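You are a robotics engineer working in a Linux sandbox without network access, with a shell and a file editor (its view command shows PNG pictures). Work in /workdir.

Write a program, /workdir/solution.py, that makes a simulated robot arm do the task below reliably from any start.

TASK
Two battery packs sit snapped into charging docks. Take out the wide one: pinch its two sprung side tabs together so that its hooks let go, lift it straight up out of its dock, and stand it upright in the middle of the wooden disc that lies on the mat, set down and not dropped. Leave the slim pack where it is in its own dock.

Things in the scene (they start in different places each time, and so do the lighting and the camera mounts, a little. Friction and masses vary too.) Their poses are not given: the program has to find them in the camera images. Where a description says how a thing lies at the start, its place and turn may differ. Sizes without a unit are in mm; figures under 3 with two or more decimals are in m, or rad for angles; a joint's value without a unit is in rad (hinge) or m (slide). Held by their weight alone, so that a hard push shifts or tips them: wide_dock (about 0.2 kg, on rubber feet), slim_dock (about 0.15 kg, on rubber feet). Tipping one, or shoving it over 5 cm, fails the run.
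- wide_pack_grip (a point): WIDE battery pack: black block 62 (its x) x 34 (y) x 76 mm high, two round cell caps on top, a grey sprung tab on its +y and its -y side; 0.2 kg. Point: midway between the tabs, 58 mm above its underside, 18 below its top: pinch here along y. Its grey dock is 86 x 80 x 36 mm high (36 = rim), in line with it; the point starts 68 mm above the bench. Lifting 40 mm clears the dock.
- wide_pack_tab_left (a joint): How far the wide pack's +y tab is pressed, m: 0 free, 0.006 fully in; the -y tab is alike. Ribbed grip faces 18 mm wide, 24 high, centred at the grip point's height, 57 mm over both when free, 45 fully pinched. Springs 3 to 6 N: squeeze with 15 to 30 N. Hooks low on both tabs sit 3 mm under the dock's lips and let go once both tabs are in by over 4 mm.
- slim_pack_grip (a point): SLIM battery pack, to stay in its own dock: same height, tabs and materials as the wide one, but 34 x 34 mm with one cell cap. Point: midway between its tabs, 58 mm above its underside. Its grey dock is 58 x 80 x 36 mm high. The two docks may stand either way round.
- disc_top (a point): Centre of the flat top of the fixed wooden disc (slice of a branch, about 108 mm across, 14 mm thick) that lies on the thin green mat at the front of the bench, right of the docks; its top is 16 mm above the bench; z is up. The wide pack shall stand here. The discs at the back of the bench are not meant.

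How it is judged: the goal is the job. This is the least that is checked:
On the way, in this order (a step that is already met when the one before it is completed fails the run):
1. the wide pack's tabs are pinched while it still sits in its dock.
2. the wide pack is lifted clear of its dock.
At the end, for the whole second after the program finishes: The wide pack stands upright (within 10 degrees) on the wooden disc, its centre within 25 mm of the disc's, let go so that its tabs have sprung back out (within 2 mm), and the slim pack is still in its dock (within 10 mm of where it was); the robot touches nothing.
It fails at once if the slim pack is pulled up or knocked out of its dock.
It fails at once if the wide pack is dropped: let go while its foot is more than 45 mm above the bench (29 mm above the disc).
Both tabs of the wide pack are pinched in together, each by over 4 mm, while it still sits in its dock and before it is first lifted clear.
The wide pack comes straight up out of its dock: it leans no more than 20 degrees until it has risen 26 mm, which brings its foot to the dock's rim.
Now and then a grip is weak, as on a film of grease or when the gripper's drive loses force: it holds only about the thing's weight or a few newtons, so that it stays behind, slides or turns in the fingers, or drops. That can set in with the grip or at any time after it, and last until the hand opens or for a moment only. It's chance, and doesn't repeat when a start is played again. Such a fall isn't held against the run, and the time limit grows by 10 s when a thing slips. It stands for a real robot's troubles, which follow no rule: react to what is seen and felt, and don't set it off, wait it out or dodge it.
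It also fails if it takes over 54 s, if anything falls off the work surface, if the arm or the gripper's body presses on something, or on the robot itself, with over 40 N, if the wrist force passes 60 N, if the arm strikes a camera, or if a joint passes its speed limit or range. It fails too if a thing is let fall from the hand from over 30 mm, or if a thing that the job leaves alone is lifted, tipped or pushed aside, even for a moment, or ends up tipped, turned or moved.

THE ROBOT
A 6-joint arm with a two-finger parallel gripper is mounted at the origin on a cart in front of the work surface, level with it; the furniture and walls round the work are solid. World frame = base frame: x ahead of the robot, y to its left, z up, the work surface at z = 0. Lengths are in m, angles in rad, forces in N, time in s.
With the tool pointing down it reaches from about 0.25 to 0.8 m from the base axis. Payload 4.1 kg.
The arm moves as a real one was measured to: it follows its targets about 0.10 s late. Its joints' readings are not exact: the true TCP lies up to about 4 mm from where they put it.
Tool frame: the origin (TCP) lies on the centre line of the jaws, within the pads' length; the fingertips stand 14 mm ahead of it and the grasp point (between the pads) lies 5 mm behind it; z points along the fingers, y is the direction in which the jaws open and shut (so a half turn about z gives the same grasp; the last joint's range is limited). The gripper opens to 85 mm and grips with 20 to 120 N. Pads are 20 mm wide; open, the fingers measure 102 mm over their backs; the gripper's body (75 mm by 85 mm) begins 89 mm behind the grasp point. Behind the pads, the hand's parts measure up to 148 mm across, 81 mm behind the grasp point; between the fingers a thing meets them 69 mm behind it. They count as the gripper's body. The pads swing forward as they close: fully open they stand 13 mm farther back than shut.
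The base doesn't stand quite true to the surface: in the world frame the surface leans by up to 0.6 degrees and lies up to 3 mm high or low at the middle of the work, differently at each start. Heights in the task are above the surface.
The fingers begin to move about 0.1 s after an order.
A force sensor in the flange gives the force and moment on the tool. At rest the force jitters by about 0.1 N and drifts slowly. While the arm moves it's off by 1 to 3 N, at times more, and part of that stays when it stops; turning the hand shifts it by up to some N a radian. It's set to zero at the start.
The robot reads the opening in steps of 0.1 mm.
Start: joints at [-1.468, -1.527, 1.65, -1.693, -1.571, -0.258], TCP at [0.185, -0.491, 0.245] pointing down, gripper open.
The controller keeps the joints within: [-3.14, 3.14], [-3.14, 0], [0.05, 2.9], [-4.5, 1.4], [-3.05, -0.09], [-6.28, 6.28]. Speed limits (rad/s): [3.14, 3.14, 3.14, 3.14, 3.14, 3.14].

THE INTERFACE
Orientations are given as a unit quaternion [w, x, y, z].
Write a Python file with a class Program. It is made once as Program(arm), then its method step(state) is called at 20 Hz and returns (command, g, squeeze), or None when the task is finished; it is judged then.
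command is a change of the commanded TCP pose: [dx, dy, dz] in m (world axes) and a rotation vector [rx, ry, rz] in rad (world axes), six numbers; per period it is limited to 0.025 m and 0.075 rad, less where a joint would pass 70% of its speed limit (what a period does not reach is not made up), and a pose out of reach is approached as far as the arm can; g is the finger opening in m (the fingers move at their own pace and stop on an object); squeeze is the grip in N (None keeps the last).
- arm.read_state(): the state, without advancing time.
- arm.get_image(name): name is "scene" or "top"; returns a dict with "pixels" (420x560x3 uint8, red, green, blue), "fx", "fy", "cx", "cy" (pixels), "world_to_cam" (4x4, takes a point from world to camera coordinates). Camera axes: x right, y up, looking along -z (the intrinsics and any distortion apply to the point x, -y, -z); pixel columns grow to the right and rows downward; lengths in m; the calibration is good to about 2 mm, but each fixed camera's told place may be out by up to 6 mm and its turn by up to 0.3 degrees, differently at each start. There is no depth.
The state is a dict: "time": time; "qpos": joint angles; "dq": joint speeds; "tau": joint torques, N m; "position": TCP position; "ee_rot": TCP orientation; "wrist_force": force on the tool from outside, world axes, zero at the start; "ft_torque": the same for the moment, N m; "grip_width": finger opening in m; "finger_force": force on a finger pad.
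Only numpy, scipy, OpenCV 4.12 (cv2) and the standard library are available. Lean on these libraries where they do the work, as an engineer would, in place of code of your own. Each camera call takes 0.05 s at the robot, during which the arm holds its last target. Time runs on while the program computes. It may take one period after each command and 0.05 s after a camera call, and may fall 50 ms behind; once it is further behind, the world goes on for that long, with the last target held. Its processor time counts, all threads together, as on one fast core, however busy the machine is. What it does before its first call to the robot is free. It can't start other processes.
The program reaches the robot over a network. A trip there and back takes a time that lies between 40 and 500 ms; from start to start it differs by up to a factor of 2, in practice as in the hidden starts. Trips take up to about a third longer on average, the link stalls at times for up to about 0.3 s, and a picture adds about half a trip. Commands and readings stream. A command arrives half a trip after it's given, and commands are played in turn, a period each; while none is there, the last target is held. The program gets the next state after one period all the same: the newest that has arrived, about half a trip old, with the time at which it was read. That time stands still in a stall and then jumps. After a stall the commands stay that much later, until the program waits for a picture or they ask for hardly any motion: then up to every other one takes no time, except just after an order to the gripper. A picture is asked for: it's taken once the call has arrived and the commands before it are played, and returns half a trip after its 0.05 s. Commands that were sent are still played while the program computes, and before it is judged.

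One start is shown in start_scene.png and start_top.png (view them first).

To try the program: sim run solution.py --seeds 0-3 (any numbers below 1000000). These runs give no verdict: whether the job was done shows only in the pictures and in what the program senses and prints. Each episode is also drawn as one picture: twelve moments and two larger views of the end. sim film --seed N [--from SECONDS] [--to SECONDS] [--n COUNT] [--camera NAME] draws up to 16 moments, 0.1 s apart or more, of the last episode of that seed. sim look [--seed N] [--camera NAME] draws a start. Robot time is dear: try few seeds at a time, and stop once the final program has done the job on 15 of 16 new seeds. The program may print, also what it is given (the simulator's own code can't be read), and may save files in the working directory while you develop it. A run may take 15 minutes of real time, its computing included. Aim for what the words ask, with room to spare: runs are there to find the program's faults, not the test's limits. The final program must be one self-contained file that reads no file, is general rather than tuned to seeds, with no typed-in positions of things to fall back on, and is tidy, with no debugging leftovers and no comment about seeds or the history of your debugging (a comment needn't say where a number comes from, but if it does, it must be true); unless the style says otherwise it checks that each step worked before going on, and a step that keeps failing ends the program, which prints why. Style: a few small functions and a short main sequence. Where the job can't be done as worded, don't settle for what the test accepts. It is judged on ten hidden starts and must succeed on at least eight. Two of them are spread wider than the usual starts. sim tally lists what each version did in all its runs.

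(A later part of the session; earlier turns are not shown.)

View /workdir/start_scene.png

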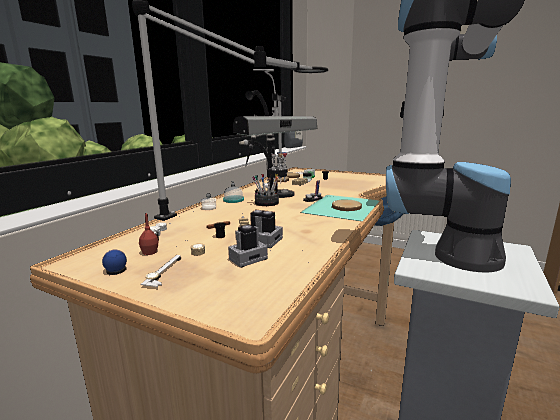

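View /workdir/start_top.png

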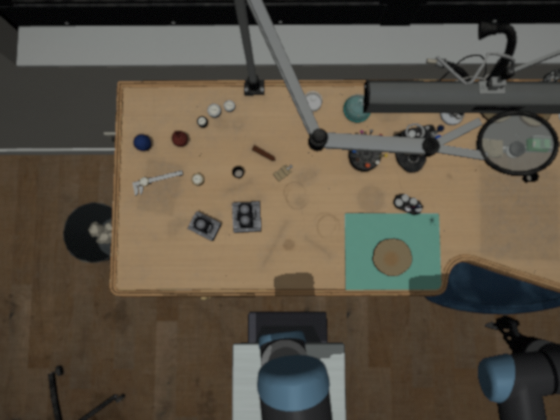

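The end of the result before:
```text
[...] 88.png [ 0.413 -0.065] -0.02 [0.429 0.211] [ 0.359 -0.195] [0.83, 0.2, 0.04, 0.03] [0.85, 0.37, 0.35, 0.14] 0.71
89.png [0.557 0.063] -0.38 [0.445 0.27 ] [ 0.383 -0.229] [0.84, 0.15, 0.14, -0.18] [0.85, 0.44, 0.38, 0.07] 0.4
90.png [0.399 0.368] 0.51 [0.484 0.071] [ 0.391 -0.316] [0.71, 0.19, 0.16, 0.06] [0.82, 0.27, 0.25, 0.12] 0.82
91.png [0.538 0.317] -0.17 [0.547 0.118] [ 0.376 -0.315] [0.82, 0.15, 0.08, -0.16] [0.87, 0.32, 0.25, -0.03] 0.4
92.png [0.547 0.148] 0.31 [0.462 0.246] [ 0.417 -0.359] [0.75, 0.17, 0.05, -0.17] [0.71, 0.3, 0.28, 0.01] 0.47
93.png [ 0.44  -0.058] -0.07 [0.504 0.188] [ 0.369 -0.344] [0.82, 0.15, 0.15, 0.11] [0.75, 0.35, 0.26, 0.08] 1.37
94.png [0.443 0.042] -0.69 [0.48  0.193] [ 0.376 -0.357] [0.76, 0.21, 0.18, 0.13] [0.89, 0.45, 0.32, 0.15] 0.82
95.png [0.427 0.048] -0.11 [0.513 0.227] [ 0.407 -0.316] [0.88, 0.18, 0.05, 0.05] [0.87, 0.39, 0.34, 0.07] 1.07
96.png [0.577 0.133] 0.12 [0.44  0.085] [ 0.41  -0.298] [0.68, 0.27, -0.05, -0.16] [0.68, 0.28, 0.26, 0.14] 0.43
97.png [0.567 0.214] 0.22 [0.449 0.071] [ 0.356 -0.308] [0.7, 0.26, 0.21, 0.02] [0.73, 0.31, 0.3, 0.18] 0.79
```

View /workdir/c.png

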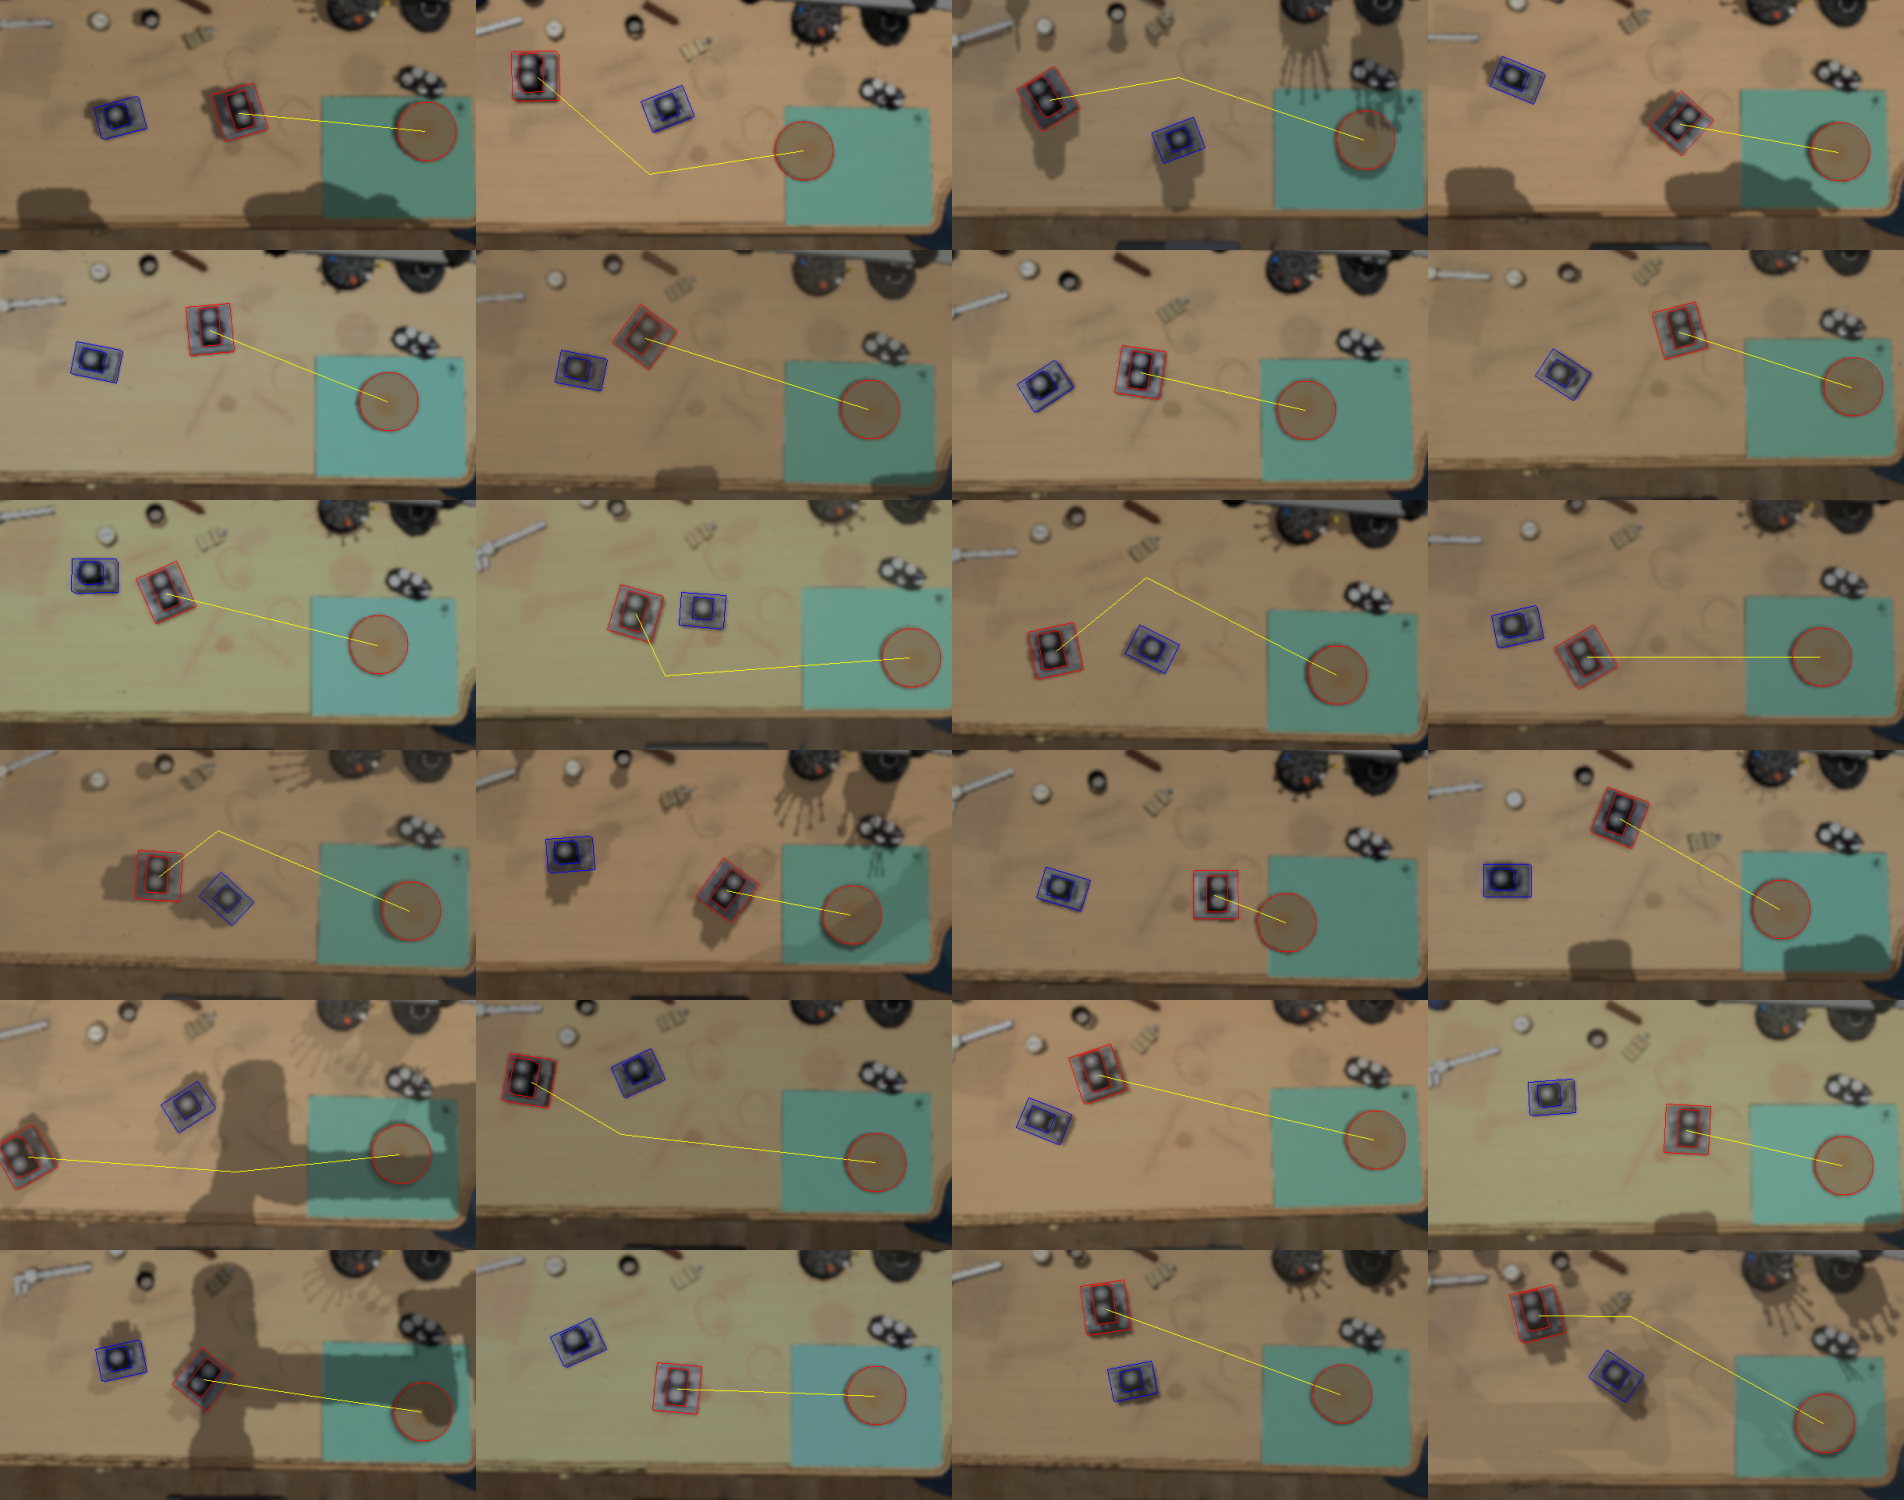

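```bash
cd /workdir; (cat solution.py; echo 'SNAP=("hover","down","lifted","over","home")'; cat devtail.py) > dev.py; time sim run dev.py --seeds 0-2; ls pics | grep -v look
```

```text
seed 0: ran (23.94 s, 0.6 s of it while the program computed)
  peaks (forces smoothed over 0.04 s; joint_speed as a share of its limit): {'wrist_N': 17.96, 'joint_speed': 0.29}
  printed:
    scene [-0.00304606 -0.01031704] 0.3128889294185348
    Pose(xy=array([0.62224753, 0.33160578]), yaw=np.float64(-0.20478627220456946), z=0.01) Pose(xy=array([0.49645047, 0.09683376]), yaw=np.float64(0.09955458773405401), z=0.01) [ 0.39627713 -0.33305228] 0.3080947796563849 [-0.00326789 -0.0047814 ]
    offset -0.0024999999999999988 -0.8702634958828248
    shift [-0.00275949 -0.00233364] 0.04025
    data/run_215724738.pkl [('hover', 4.3), ('down', 6.0), ('centred', 8.8), ('pinched', 9.3), ('lifted', 10.5), ('over', 17.2), ('touched', 19.6), ('home', 22.4)]
seed 1: ran (18.0 s, 0.24 s of it while the program computed)
  peaks (forces smoothed over 0.04 s; joint_speed as a share of its limit): {'wrist_N': 19.92, 'joint_speed': 0.27}
  printed:
    scene [0.00163855 0.00466475] 0.2026290956588324
    Pose(xy=array([0.47341711, 0.00184583]), yaw=np.float64(0.017115408771188445), z=0.01) Pose(xy=array([0.48862721, 0.22606884]), yaw=np.float64(-0.047158313525388795), z=0.01) [ 0.42286808 -0.2388091 ] 0.30073003951739813 [0.00155844 0.00146297]
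    offset 0.0115 1.0115760399266662
    shift [ 0.00175525 -0.01003535] 0.0405
    data/run_215716906.pkl [('hover', 2.9), ('down', 4.7), ('centred', 6.2), ('pinched', 6.8), ('lifted', 8.0), ('over', 11.6), ('touched', 13.4), ('home', 16.4)]
seed 2: ran (23.2 s, 0.15 s of it while the program computed)
  peaks (forces smoothed over 0.04 s; joint_speed as a share of its limit): {'wrist_N': 22.99, 'joint_speed': 0.33}
  printed:
    scene [-0.01380238  0.0119413 ] 0.44245753544134336
    Pose(xy=array([0.46231964, 0.26536798]), yaw=np.float64(-0.5892147707152601), z=0.01) Pose(xy=array([0.52738834, 0.05462804]), yaw=np.float64(-0.19164769912639779), z=0.01) [ 0.43053825 -0.31043467] 0.3091301070073122 [-0.00443167  0.00129263]
    offset 0.0020624999999999984 0.86156638728642
    shift [-0.00557782 -0.00042209] 0.040625
    data/run_215720557.pkl [('hover', 3.5), ('down', 5.4), ('centred', 8.3), ('pinched', 8.8), ('lifted', 10.0), ('over', 15.9), ('touched', 18.4), ('home', 21.6)]
seed 0 drawn, picture: /workdir/pics/film_5_0.png
seed 1 drawn, picture: /workdir/pics/film_5_1.png
seed 2 drawn, picture: /workdir/pics/film_5_2.png
3 run
film_5_0.png
film_5_1.png
film_5_2.png

real	0m41.025s
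user	0m0.029s
sys	0m0.008s
```

View /workdir/pics/film_5_1.png

```bash
cd /workdir; cat > lg.py <<'E'
import pickle,sys,numpy as np
np.set_printoptions(precision=2,suppress=True,linewidth=200)
log,pics,marks=pickle.load(open(sys.argv[1],'rb'))
a,b,k=float(sys.argv[2]),float(sys.argv[3]),int(sys.argv[4])
for st,p,g in log[::k]:
    if a<=st['time']<=b: print('%.2f'%st['time'],(p*1e3).round(1),((st['position']-p)*1e3).round(1),'g%.1f w%.1f ff%.1f'%(g*1e3,st['grip_width']*1e3,st['finger_force']),st['wrist_force'],st['ft_torque'])
E
python3 lg.py data/run_215716906.pkl 2.5 15 2
cat > sn.py <<'E'
import pickle,sys,numpy as np,cv2, solution as S
rows=[]
for f in sys.argv[1:]:
    log,pics,marks=pickle.load(open(f,'rb'))
    for cam in ('scene','top'):
        row=[]
        for m,n,c,p in pics:
            if n==cam and m!='start':
                q=p if m!='home' else last
                last=p
                u=S.project(c,q); im=cv2.getRectSubPix(c['pixels'],(90,90),tuple(u.round()))
                im=cv2.resize(im,None,fx=4,fy=4,interpolation=cv2.INTER_CUBIC); cv2.circle(im,(180,180),3,(255,0,0)); row.append(im)
        rows.append(np.hstack((row+[row[0]*0]*5)[:5]))
cv2.imwrite('c.png',np.vstack(rows)[:,:,::-1])
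E
python3 sn.py data/run_215724738.pkl data/run_215716906.pkl data/run_215720557.pkl
```

View /workdir/c.png

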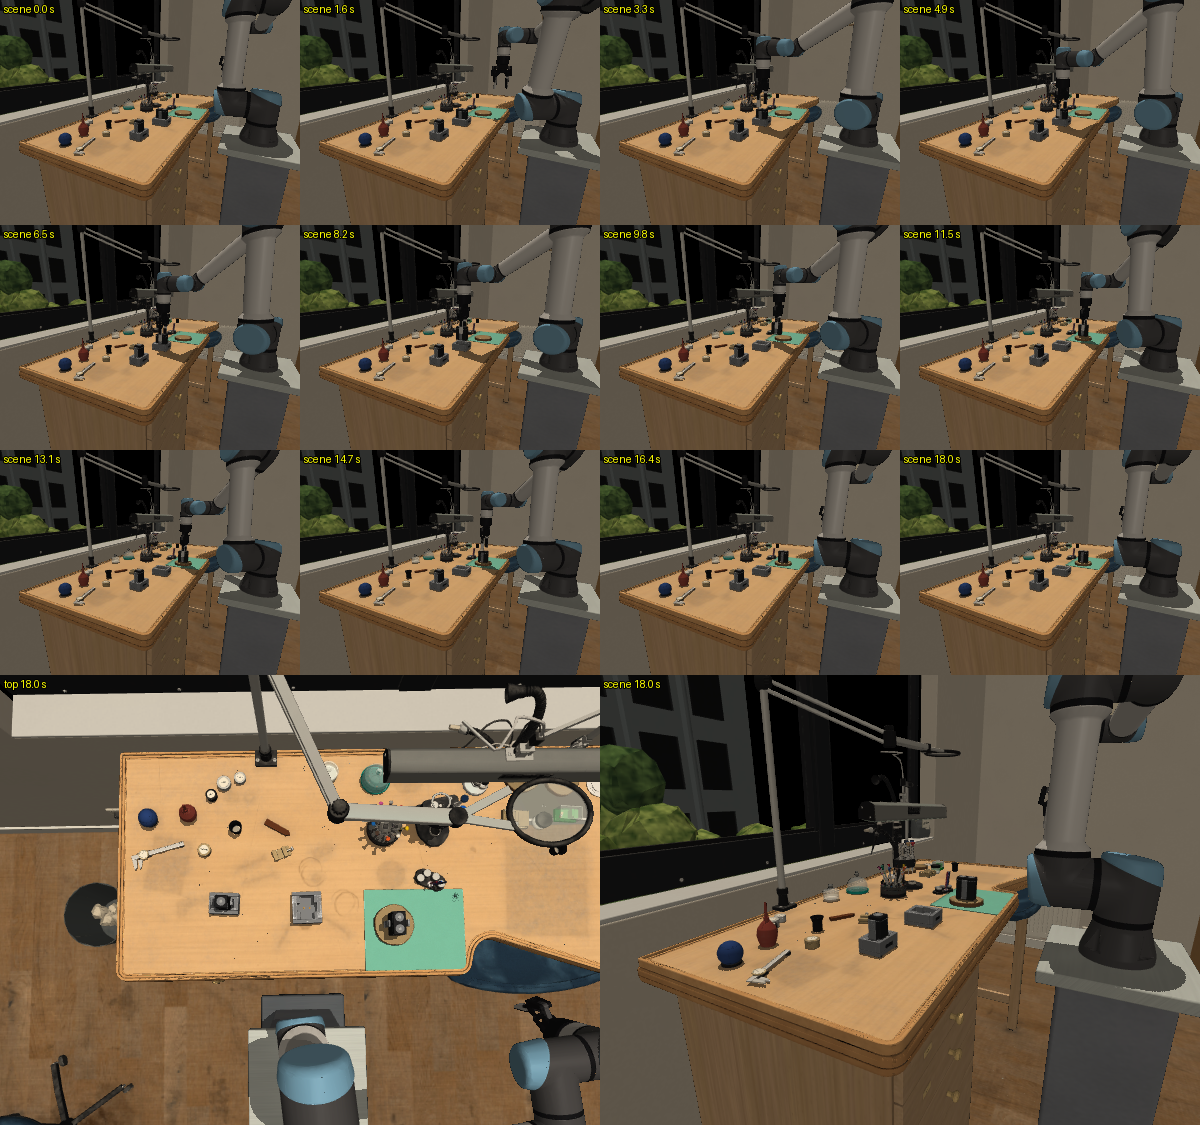

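```text
2.56 [475.    3.3 115. ] [-2.7 -4.4  1.1] g85.0 w85.0 ff0.0 [ 2.26  6.7  -0.9 ] [ 0.18 -0.11  0.09]
2.66 [475.    3.3 115. ] [-0.4 -0.5  0.1] g85.0 w85.0 ff0.0 [1.76 5.19 0.3 ] [ 0.08 -0.06  0.09]
2.76 [475.    3.3 115. ] [-0.1  0.  -0. ] g85.0 w85.0 ff0.0 [1.32 4.92 0.12] [ 0.04 -0.03  0.08]
2.86 [475.    3.3 114. ] [-0.  0.  1.] g85.0 w85.0 ff0.0 [ 1.3   5.14 -0.38] [ 0.04 -0.01  0.08]
3.19 [475.    3.3 110.2] [ 0.  -0.   4.7] g85.0 w85.0 ff0.0 [ 1.47  4.92 -0.  ] [ 0.02 -0.02  0.09]
3.28 [475.    3.3 106.3] [ 0.1 -0.   6.9] g85.0 w85.0 ff0.0 [1.76 5.33 0.25] [ 0.02 -0.01  0.09]
3.38 [475.    3.3 102.5] [ 0.  -0.   7.2] g85.0 w85.0 ff0.0 [1.55 4.77 0.2 ] [ 0.03 -0.02  0.1 ]
3.48 [475.    3.3  98.6] [ 0.  -0.   7.2] g85.0 w85.0 ff0.0 [2.1  5.44 0.25] [ 0.03 -0.04  0.1 ]
3.59 [475.    3.3  94.8] [ 0.  -0.   6.9] g85.0 w85.0 ff0.0 [ 1.84  5.46 -0.32] [ 0.03 -0.03  0.1 ]
3.69 [475.    3.3  90.9] [ 0.  -0.   6.9] g85.0 w85.0 ff0.0 [ 1.36  5.01 -0.14] [ 0.03 -0.04  0.1 ]
3.79 [475.    3.3  87.1] [0.  0.  6.9] g85.0 w85.0 ff0.0 [2.02 5.61 0.25] [ 0.03 -0.03  0.1 ]
3.89 [475.    3.3  83.2] [ 0.  -0.   6.9] g85.0 w85.0 ff0.0 [1.51 5.08 0.56] [ 0.04 -0.02  0.1 ]
3.99 [475.    3.3  79.4] [ 0.  -0.   6.9] g85.0 w85.0 ff0.0 [1.05 5.29 0.31] [ 0.03 -0.03  0.1 ]
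4.08 [475.    3.3  75.5] [ 0.  -0.   7.2] g85.0 w85.0 ff0.0 [1.7  5.39 0.28] [ 0.04 -0.01  0.11]
4.19 [475.    3.3  71.7] [ 0.  -0.   6.9] g85.0 w85.0 ff0.0 [1.47 4.9  0.38] [ 0.03 -0.03  0.08]
4.29 [475.    3.3  67.8] [ 0.  -0.   6.9] g85.0 w85.0 ff0.0 [1.74 5.5  0.59] [ 0.02 -0.04  0.1 ]
4.39 [475.    3.3  64. ] [ 0.  -0.   6.9] g85.0 w85.0 ff0.0 [1.42 5.2  0.8 ] [ 0.03 -0.02  0.1 ]
4.49 [475.    3.3  63. ] [ 0. -0.  4.] g85.0 w85.0 ff0.0 [1.78 5.52 0.59] [ 0.01 -0.04  0.09]
4.59 [475.    3.3  63. ] [-0.1  0.   0.8] g85.0 w85.0 ff0.0 [1.68 5.11 0.06] [ 0.01 -0.03  0.1 ]
4.69 [475.    3.3  63. ] [-0.1  0.   0. ] g85.0 w85.0 ff0.0 [1.6  5.05 0.37] [ 0.02 -0.02  0.08]
5.03 [475.    3.3  63. ] [-0.  0.  0.] g85.0 w85.0 ff0.0 [1.54 5.28 0.56] [ 0.03 -0.03  0.1 ]
5.12 [475.    3.3  63. ] [-0.  0.  0.] g85.0 w85.0 ff0.0 [1.74 5.27 0.66] [ 0.02 -0.03  0.08]
5.22 [475.    3.3  63. ] [-0.  0.  0.] g84.4 w85.0 ff0.0 [1.56 5.17 0.59] [ 0.02 -0.03  0.08]
5.33 [475.    3.3  63. ] [-0.  0.  0.] g83.2 w85.0 ff0.0 [1.55 5.14 0.7 ] [ 0.02 -0.03  0.09]
5.42 [475.    3.3  63. ] [-0.  0.  0.] g82.0 w84.1 ff0.0 [1.67 5.22 0.39] [ 0.04 -0.05  0.09]
5.53 [475.    3.3  63. ] [-0. -0.  0.] g80.8 w83.0 ff0.0 [1.76 5.13 0.53] [ 0.02 -0.02  0.09]
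5.62 [475.    3.3  63. ] [0. 0. 0.] g79.6 w81.8 ff0.0 [1.64 5.28 0.57] [ 0.04 -0.02  0.11]
5.72 [475.    3.3  63. ] [0. 0. 0.] g78.4 w80.5 ff0.0 [1.53 5.25 0.64] [ 0.01 -0.03  0.1 ]
5.82 [475.    1.2  63. ] [-0.   2.1  0. ] g78.4 w79.6 ff0.3 [1.51 4.6  1.05] [-0.18 -0.    0.08]
5.92 [475.1  -1.7  63. ] [-0.1  4.4  0. ] g78.4 w78.4 ff0.0 [1.24 5.93 0.14] [ 0.08 -0.03  0.09]
6.02 [475.1  -4.6  63. ] [-0.1  5.3  0. ] g78.4 w78.4 ff0.0 [1.55 5.9  0.04] [ 0.04 -0.02  0.08]
6.12 [475.2  -7.5  63. ] [-0.1  5.1  0. ] g78.4 w78.4 ff0.0 [ 1.78  5.87 -0.09] [ 0.05 -0.02  0.1 ]
6.22 [475.2  -8.2  63. ] [-0.   3.2  0. ] g20.0 w78.4 ff0.0 [1.41 6.06 0.48] [ 0.03 -0.04  0.09]
6.33 [475.2  -8.2  63. ] [-0.   0.6  0. ] g20.0 w78.4 ff0.0 [ 1.42  5.48 -0.28] [-0.   -0.02  0.09]
6.42 [475.2  -8.2  63. ] [ 0.   0.1 -0. ] g20.0 w72.5 ff0.0 [ 1.51  5.61 -0.18] [ 0.02 -0.03  0.1 ]
6.53 [475.2  -8.2  63. ] [-0. -0. -0.] g20.0 w56.2 ff0.1 [ 1.64  5.43 -0.13] [ 0.04 -0.02  0.09]
6.62 [475.2  -8.2  63. ] [ 0.5 -0.1  0.5] g20.0 w41.5 ff19.6 [-4.15  7.81 32.61] [0.55 1.7  0.19]
6.72 [475.2  -8.2  63. ] [ 0.8 -0.2  1.1] g20.0 w40.5 ff22.9 [-2.14  6.77 18.38] [0.31 1.09 0.13]
6.83 [475.2  -8.2  63.6] [ 0.8 -0.2  0.4] g20.0 w40.5 ff22.9 [-2.1   6.83 18.56] [0.31 1.08 0.12]
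6.92 [475.2  -8.2  68. ] [ 0.7 -0.2 -3.9] g20.0 w40.5 ff23.0 [-1.96  6.86 17.3 ] [0.29 1.   0.14]
7.03 [475.2  -8.2  73. ] [ 0.2 -0.1 -7.8] g20.0 w39.2 ff25.6 [ 1.52  5.47 -2.45] [0.04 0.01 0.11]
7.12 [475.2  -8.2  78. ] [-0.2  0.  -9. ] g20.0 w39.2 ff25.6 [ 1.33  5.76 -1.46] [0.03 0.   0.1 ]
7.22 [475.2  -8.2  83. ] [-0.1  0.  -9.1] g20.0 w39.2 ff25.6 [ 1.59  4.74 -2.64] [ 0.03 -0.01  0.09]
7.32 [475.2  -8.2  88. ] [-0.1  0.  -9.5] g20.0 w39.2 ff25.6 [ 1.36  4.73 -1.82] [ 0.03 -0.01  0.07]
7.42 [475.2  -8.2  93. ] [-0.1  0.  -9.1] g20.0 w39.2 ff25.6 [ 1.34  5.12 -2.11] [0.02 0.   0.11]
7.53 [475.2  -8.2  98. ] [-0.1  0.  -9.1] g20.0 w39.2 ff25.6 [ 1.19  5.02 -2.21] [ 0.02 -0.01  0.11]
7.62 [475.2  -8.2 103. ] [-0.1  0.  -9.1] g20.0 w39.2 ff25.6 [ 1.44  5.26 -2.36] [0.02 0.   0.09]
7.72 [475.2  -8.2 107.4] [-0.1  0.  -8.4] g20.0 w39.2 ff25.6 [ 2.02  5.01 -1.8 ] [0.02 0.   0.09]
7.83 [475.2  -8.2 108. ] [-0.1  0.  -4.1] g20.0 w39.2 ff25.6 [ 1.24  5.93 -1.09] [0.03 0.   0.07]
7.92 [475.2  -8.2 108. ] [ 0.  -0.  -0.8] g20.0 w39.2 ff25.6 [ 1.47  4.84 -1.49] [ 0.02 -0.01  0.08]
8.02 [475.   -8.8 108. ] [ 0.1  0.6 -0.2] g20.0 w39.2 ff25.6 [ 1.88  5.06 -1.63] [ 0.02 -0.01  0.07]
8.37 [473.6 -15.9 108. ] [ 1.5  7.6 -0.1] g20.0 w39.2 ff25.6 [ 1.68  5.2  -1.56] [ 0.05 -0.    0.09]
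8.47 [470.7 -29.4 108. ] [ 3.9 19.  -0.1] g20.0 w39.2 ff25.6 [ 2.05  6.46 -2.  ] [ 0.2  -0.06  0.08]
8.56 [467.7 -43.6 108. ] [ 5.2 25.4 -0.1] g20.0 w39.2 ff25.6 [ 1.65  6.72 -1.9 ] [ 0.12 -0.04  0.11]
8.67 [464.8 -57.7 108. ] [ 5.3 25.3 -0.1] g20.0 w39.2 ff25.6 [ 1.18  6.04 -2.02] [ 0.03 -0.01  0.1 ]
8.77 [461.8 -71.9 108. ] [ 5.3 25.3 -0.1] g20.0 w39.2 ff25.6 [ 2.37  5.63 -1.72] [ 0.01 -0.01  0.1 ]
8.87 [458.8 -86.  108. ] [ 5.3 25.3 -0.1] g20.0 w39.2 ff25.6 [ 1.21  5.08 -1.68] [ 0.04 -0.02  0.1 ]
8.97 [ 455.8 -100.2  108. ] [ 5.3 25.3 -0.1] g20.0 w39.2 ff25.6 [ 1.54  5.1  -1.86] [ 0.04 -0.03  0.1 ]
9.07 [ 452.9 -114.4  108. ] [ 5.3 25.3 -0.1] g20.0 w39.2 ff25.6 [ 1.88  5.55 -1.81] [ 0.03 -0.04  0.1 ]
9.17 [ 450.5 -125.6  108. ] [ 4.7 22.4 -0.1] g20.0 w39.2 ff25.6 [ 1.63  5.61 -1.81] [ 0.02 -0.03  0.12]
9.26 [ 449.9 -128.5  108. ] [ 2.6 12.8 -0.1] g20.0 w39.2 ff25.6 [ 1.86  5.36 -1.37] [-0.08  0.01  0.09]
9.36 [ 449.3 -131.5  108. ] [ 1.2  6.2 -0.1] g20.0 w39.2 ff25.6 [ 1.34  3.92 -1.61] [-0.15  0.03  0.12]
9.47 [ 446.9 -142.7  108. ] [ 2.8 13.9 -0.1] g20.0 w39.2 ff25.6 [ 1.91  6.15 -1.8 ] [ 0.08 -0.02  0.12]
9.57 [ 444.  -156.8  108. ] [ 4.7 22.6 -0.1] g20.0 w39.2 ff25.6 [ 2.18  6.97 -1.16] [ 0.2  -0.05  0.09]
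9.66 [ 441. -171.  108.] [ 5.5 26.2 -0.1] g20.0 w39.2 ff25.6 [ 1.87  5.34 -1.63] [ 0.07 -0.03  0.09]
9.76 [ 438.  -185.1  108. ] [ 5.5 26.5 -0.1] g20.0 w39.2 ff25.6 [ 1.96  5.46 -1.12] [0.04 0.01 0.1 ]
9.87 [ 435.  -199.3  108. ] [ 5.3 25.4 -0.1] g20.0 w39.2 ff25.6 [ 2.38  5.54 -1.33] [ 0.02 -0.01  0.11]
9.96 [ 432.1 -213.5  108. ] [ 5.5 26.6 -0.1] g20.0 w39.2 ff25.6 [ 1.38  5.57 -2.1 ] [0.04 0.   0.1 ]
10.06 [ 429.1 -227.6  108. ] [ 5.5 26.6 -0.1] g20.0 w39.2 ff25.6 [ 2.49  6.13 -1.15] [ 0.04 -0.    0.09]
10.17 [ 426.2 -241.2  108. ] [ 5.2 24.8 -0.1] g20.0 w39.2 ff25.6 [ 1.63  6.1  -0.58] [ 0.03 -0.01  0.1 ]
10.27 [ 424.7 -248.3  108. ] [ 3.7 17.8 -0.1] g20.0 w39.2 ff25.6 [ 2.58  4.76 -0.7 ] [-0.01 -0.01  0.1 ]
10.37 [ 424.6 -248.8  107. ] [1.3 6.4 0.9] g20.0 w39.2 ff25.6 [ 1.82  4.25 -1.24] [-0.14  0.03  0.11]
10.47 [ 424.6 -248.8  103.2] [0.1 1.  4.6] g20.0 w39.2 ff25.6 [ 1.89  5.01 -1.26] [-0.07 -0.    0.12]
10.56 [ 424.6 -248.8   99.3] [-0.   0.1  6.8] g20.0 w39.2 ff25.6 [ 1.72  5.17 -1.67] [ 0.   -0.02  0.07]
10.67 [ 424.6 -248.8   95.4] [-0.1  0.   6.8] g20.0 w39.2 ff25.6 [ 1.48  5.34 -1.16] [ 0.03 -0.01  0.09]
10.77 [ 424.6 -248.8   91.6] [-0.1  0.1  6.8] g20.0 w39.2 ff25.6 [ 1.43  5.33 -1.47] [ 0.02 -0.01  0.09]
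10.87 [ 424.6 -248.8   87.7] [-0.1  0.1  6.8] g20.0 w39.2 ff25.6 [ 1.22  5.45 -1.16] [ 0.01 -0.02  0.09]
10.97 [ 424.6 -248.8   83.8] [-0.1  0.1  6.8] g20.0 w39.2 ff25.6 [ 1.7   5.46 -0.64] [ 0.02 -0.02  0.1 ]
11.07 [ 424.6 -248.8   80. ] [-0.1  0.1  6.8] g20.0 w39.2 ff25.6 [ 1.29  5.37 -0.93] [ 0.01 -0.01  0.08]
11.16 [ 424.6 -248.8   79. ] [-0.1  0.1  4.2] g20.0 w39.2 ff25.6 [ 1.83  5.04 -1.6 ] [ 0.02 -0.01  0.09]
11.27 [ 424.6 -248.8   79. ] [-0.1  0.1  0.7] g20.0 w39.2 ff25.6 [ 1.78  5.09 -1.94] [ 0.01 -0.03  0.09]
11.37 [ 424.6 -248.8   79. ] [-0.1  0.1 -0.1] g20.0 w39.2 ff25.6 [ 1.91  5.15 -1.28] [ 0.   -0.02  0.08]
11.47 [ 424.6 -248.8   79. ] [-0.1  0.1 -0.1] g20.0 w39.2 ff25.6 [ 2.03  5.08 -1.33] [ 0.03 -0.02  0.09]
11.57 [ 424.6 -248.8   78.8] [-0.1  0.1  0.1] g20.0 w39.2 ff25.6 [ 1.79  5.03 -1.55] [ 0.   -0.01  0.09]
11.90 [ 424.6 -248.8   78. ] [-0.1  0.1  0.9] g20.0 w39.2 ff25.6 [ 1.78  5.24 -1.07] [ 0.01 -0.02  0.1 ]
11.99 [ 424.6 -248.8   77.2] [-0.1  0.1  1.3] g20.0 w39.2 ff25.6 [ 2.15  4.68 -1.06] [ 0.01 -0.01  0.09]
12.10 [ 424.6 -248.8   76.4] [-0.1  0.1  1.3] g20.0 w39.2 ff25.6 [ 2.03  5.24 -1.52] [ 0.03 -0.01  0.08]
12.20 [ 424.6 -248.8   75.6] [-0.1  0.1  1.3] g20.0 w39.2 ff25.6 [ 1.82  5.37 -1.31] [ 0.02 -0.02  0.08]
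12.30 [ 424.6 -248.8   74.8] [-0.1  0.1  1.3] g20.0 w39.2 ff25.6 [ 1.8   5.39 -0.83] [ 0.02 -0.02  0.09]
12.40 [ 424.6 -248.8   74. ] [-0.1  0.1  1.3] g20.0 w39.2 ff25.6 [ 1.76  4.85 -0.92] [ 0.02 -0.02  0.08]
12.50 [ 424.6 -248.8   73.2] [-0.1  0.1  1.3] g20.0 w39.2 ff25.6 [ 1.54  5.38 -0.76] [ 0.01 -0.01  0.1 ]
12.59 [ 424.6 -248.8   72.4] [-0.1  0.1  1.4] g20.0 w39.2 ff25.6 [ 1.82  5.82 -0.86] [ 0.03 -0.01  0.1 ]
12.70 [ 424.6 -248.8   71.6] [-0.1  0.1  1.3] g20.0 w39.2 ff25.6 [ 1.46  5.39 -0.47] [ 0.02 -0.01  0.09]
12.80 [ 424.6 -248.8   70.8] [-0.1  0.1  1.3] g20.0 w39.2 ff25.6 [ 1.59  5.34 -0.97] [ 0.02 -0.01  0.09]
12.89 [ 424.6 -248.8   70. ] [-0.1  0.1  1.4] g20.0 w39.2 ff25.6 [ 1.9   5.23 -1.23] [ 0.01 -0.02  0.09]
13.00 [ 424.6 -248.8   69.6] [-0.   0.1  1. ] g20.0 w39.2 ff26.8 [0.86 6.72 5.49] [0.54 0.24 0.1 ]
13.10 [ 424.6 -248.8   69.6] [ 0.3 -0.2  0.8] g20.0 w39.2 ff28.3 [-0.93  8.34 14.24] [0.93 0.77 0.09]
13.20 [ 424.6 -248.8   69.6] [ 0.3 -0.3  0.8] g20.0 w39.2 ff28.4 [-1.22  8.1  14.56] [0.93 0.8  0.12]
13.30 [ 424.6 -248.8   69.6] [ 0.4 -0.3  0.8] g20.0 w39.2 ff28.4 [-1.26  8.42 14.49] [0.93 0.78 0.09]
13.40 [ 424.6 -248.8   69.6] [ 0.4 -0.3  0.8] g85.0 w39.2 ff28.4 [-1.13  8.27 14.43] [0.93 0.78 0.1 ]
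13.50 [ 424.6 -248.8   69.6] [ 0.4 -0.3  0.8] g85.0 w39.2 ff28.4 [-1.19  8.21 14.32] [0.93 0.78 0.09]
13.60 [ 424.6 -248.8   69.6] [ 0.1 -0.   0.2] g85.0 w46.5 ff4.6 [ 1.46  5.09 -1.17] [0.05 0.03 0.08]
13.70 [ 424.6 -248.8   69.6] [-0.  0. -0.] g85.0 w61.5 ff0.0 [1.58 5.13 0.19] [ 0.01 -0.03  0.09]
13.80 [ 424.6 -248.8   69.6] [0. 0. 0.] g85.0 w76.5 ff0.0 [1.65 5.38 0.5 ] [ 0.02 -0.02  0.09]
13.90 [ 424.6 -248.8   69.6] [ 0. -0.  0.] g85.0 w85.0 ff0.0 [1.66 5.38 0.2 ] [ 0.01 -0.02  0.1 ]
13.99 [ 424.6 -248.8   69.6] [-0. -0.  0.] g85.0 w85.0 ff0.0 [1.92 5.23 0.21] [ 0.03 -0.03  0.09]
14.10 [ 424.6 -248.8   72.5] [ 0.   0.  -2.9] g85.0 w85.0 ff0.0 [1.42 5.42 0.22] [-0.01 -0.02  0.09]
14.20 [ 424.6 -248.8   81.1] [ -0.1   0.1 -11. ] g85.0 w85.0 ff0.0 [ 2.01  5.35 -0.08] [ 0.04 -0.02  0.09]
14.30 [ 424.6 -248.8   90.4] [ -0.1   0.1 -15.7] g85.0 w85.0 ff0.0 [ 1.7   5.11 -0.85] [ 0.02 -0.01  0.07]
14.40 [ 424.6 -248.8   99.6] [ -0.    0.  -16.5] g85.0 w85.0 ff0.0 [1.67 5.46 0.1 ] [ 0.03 -0.01  0.09]
14.49 [ 424.6 -248.8  108.8] [  0.   -0.  -17.3] g85.0 w85.0 ff0.0 [ 1.65  5.95 -0.65] [ 0.01 -0.01  0.08]
14.60 [ 424.6 -248.8  118.1] [  0.   -0.  -16.5] g85.0 w85.0 ff0.0 [ 2.22  5.71 -0.85] [ 0.05 -0.01  0.1 ]
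14.70 [ 424.6 -248.8  124.4] [  0.   -0.  -13.6] g85.0 w85.0 ff0.0 [ 2.35  5.14 -0.48] [0.02 0.   0.1 ]
14.80 [ 424.4 -249.1  125.1] [ 0.3  0.1 -5.6] g85.0 w85.0 ff0.0 [2.1  5.13 0.1 ] [ 0.03 -0.02  0.1 ]
14.90 [ 420.9 -252.6  126.9] [ 3.8  3.6 -2.6] g85.0 w85.0 ff0.0 [1.71 5.32 0.07] [ 0.03 -0.02  0.1 ]
14.99 [ 409.5 -264.2  132.6] [14.4 14.5 -7.2] g85.0 w85.0 ff0.0 [ 2.38  5.74 -0.18] [ 0.1  -0.09  0.1 ]
```

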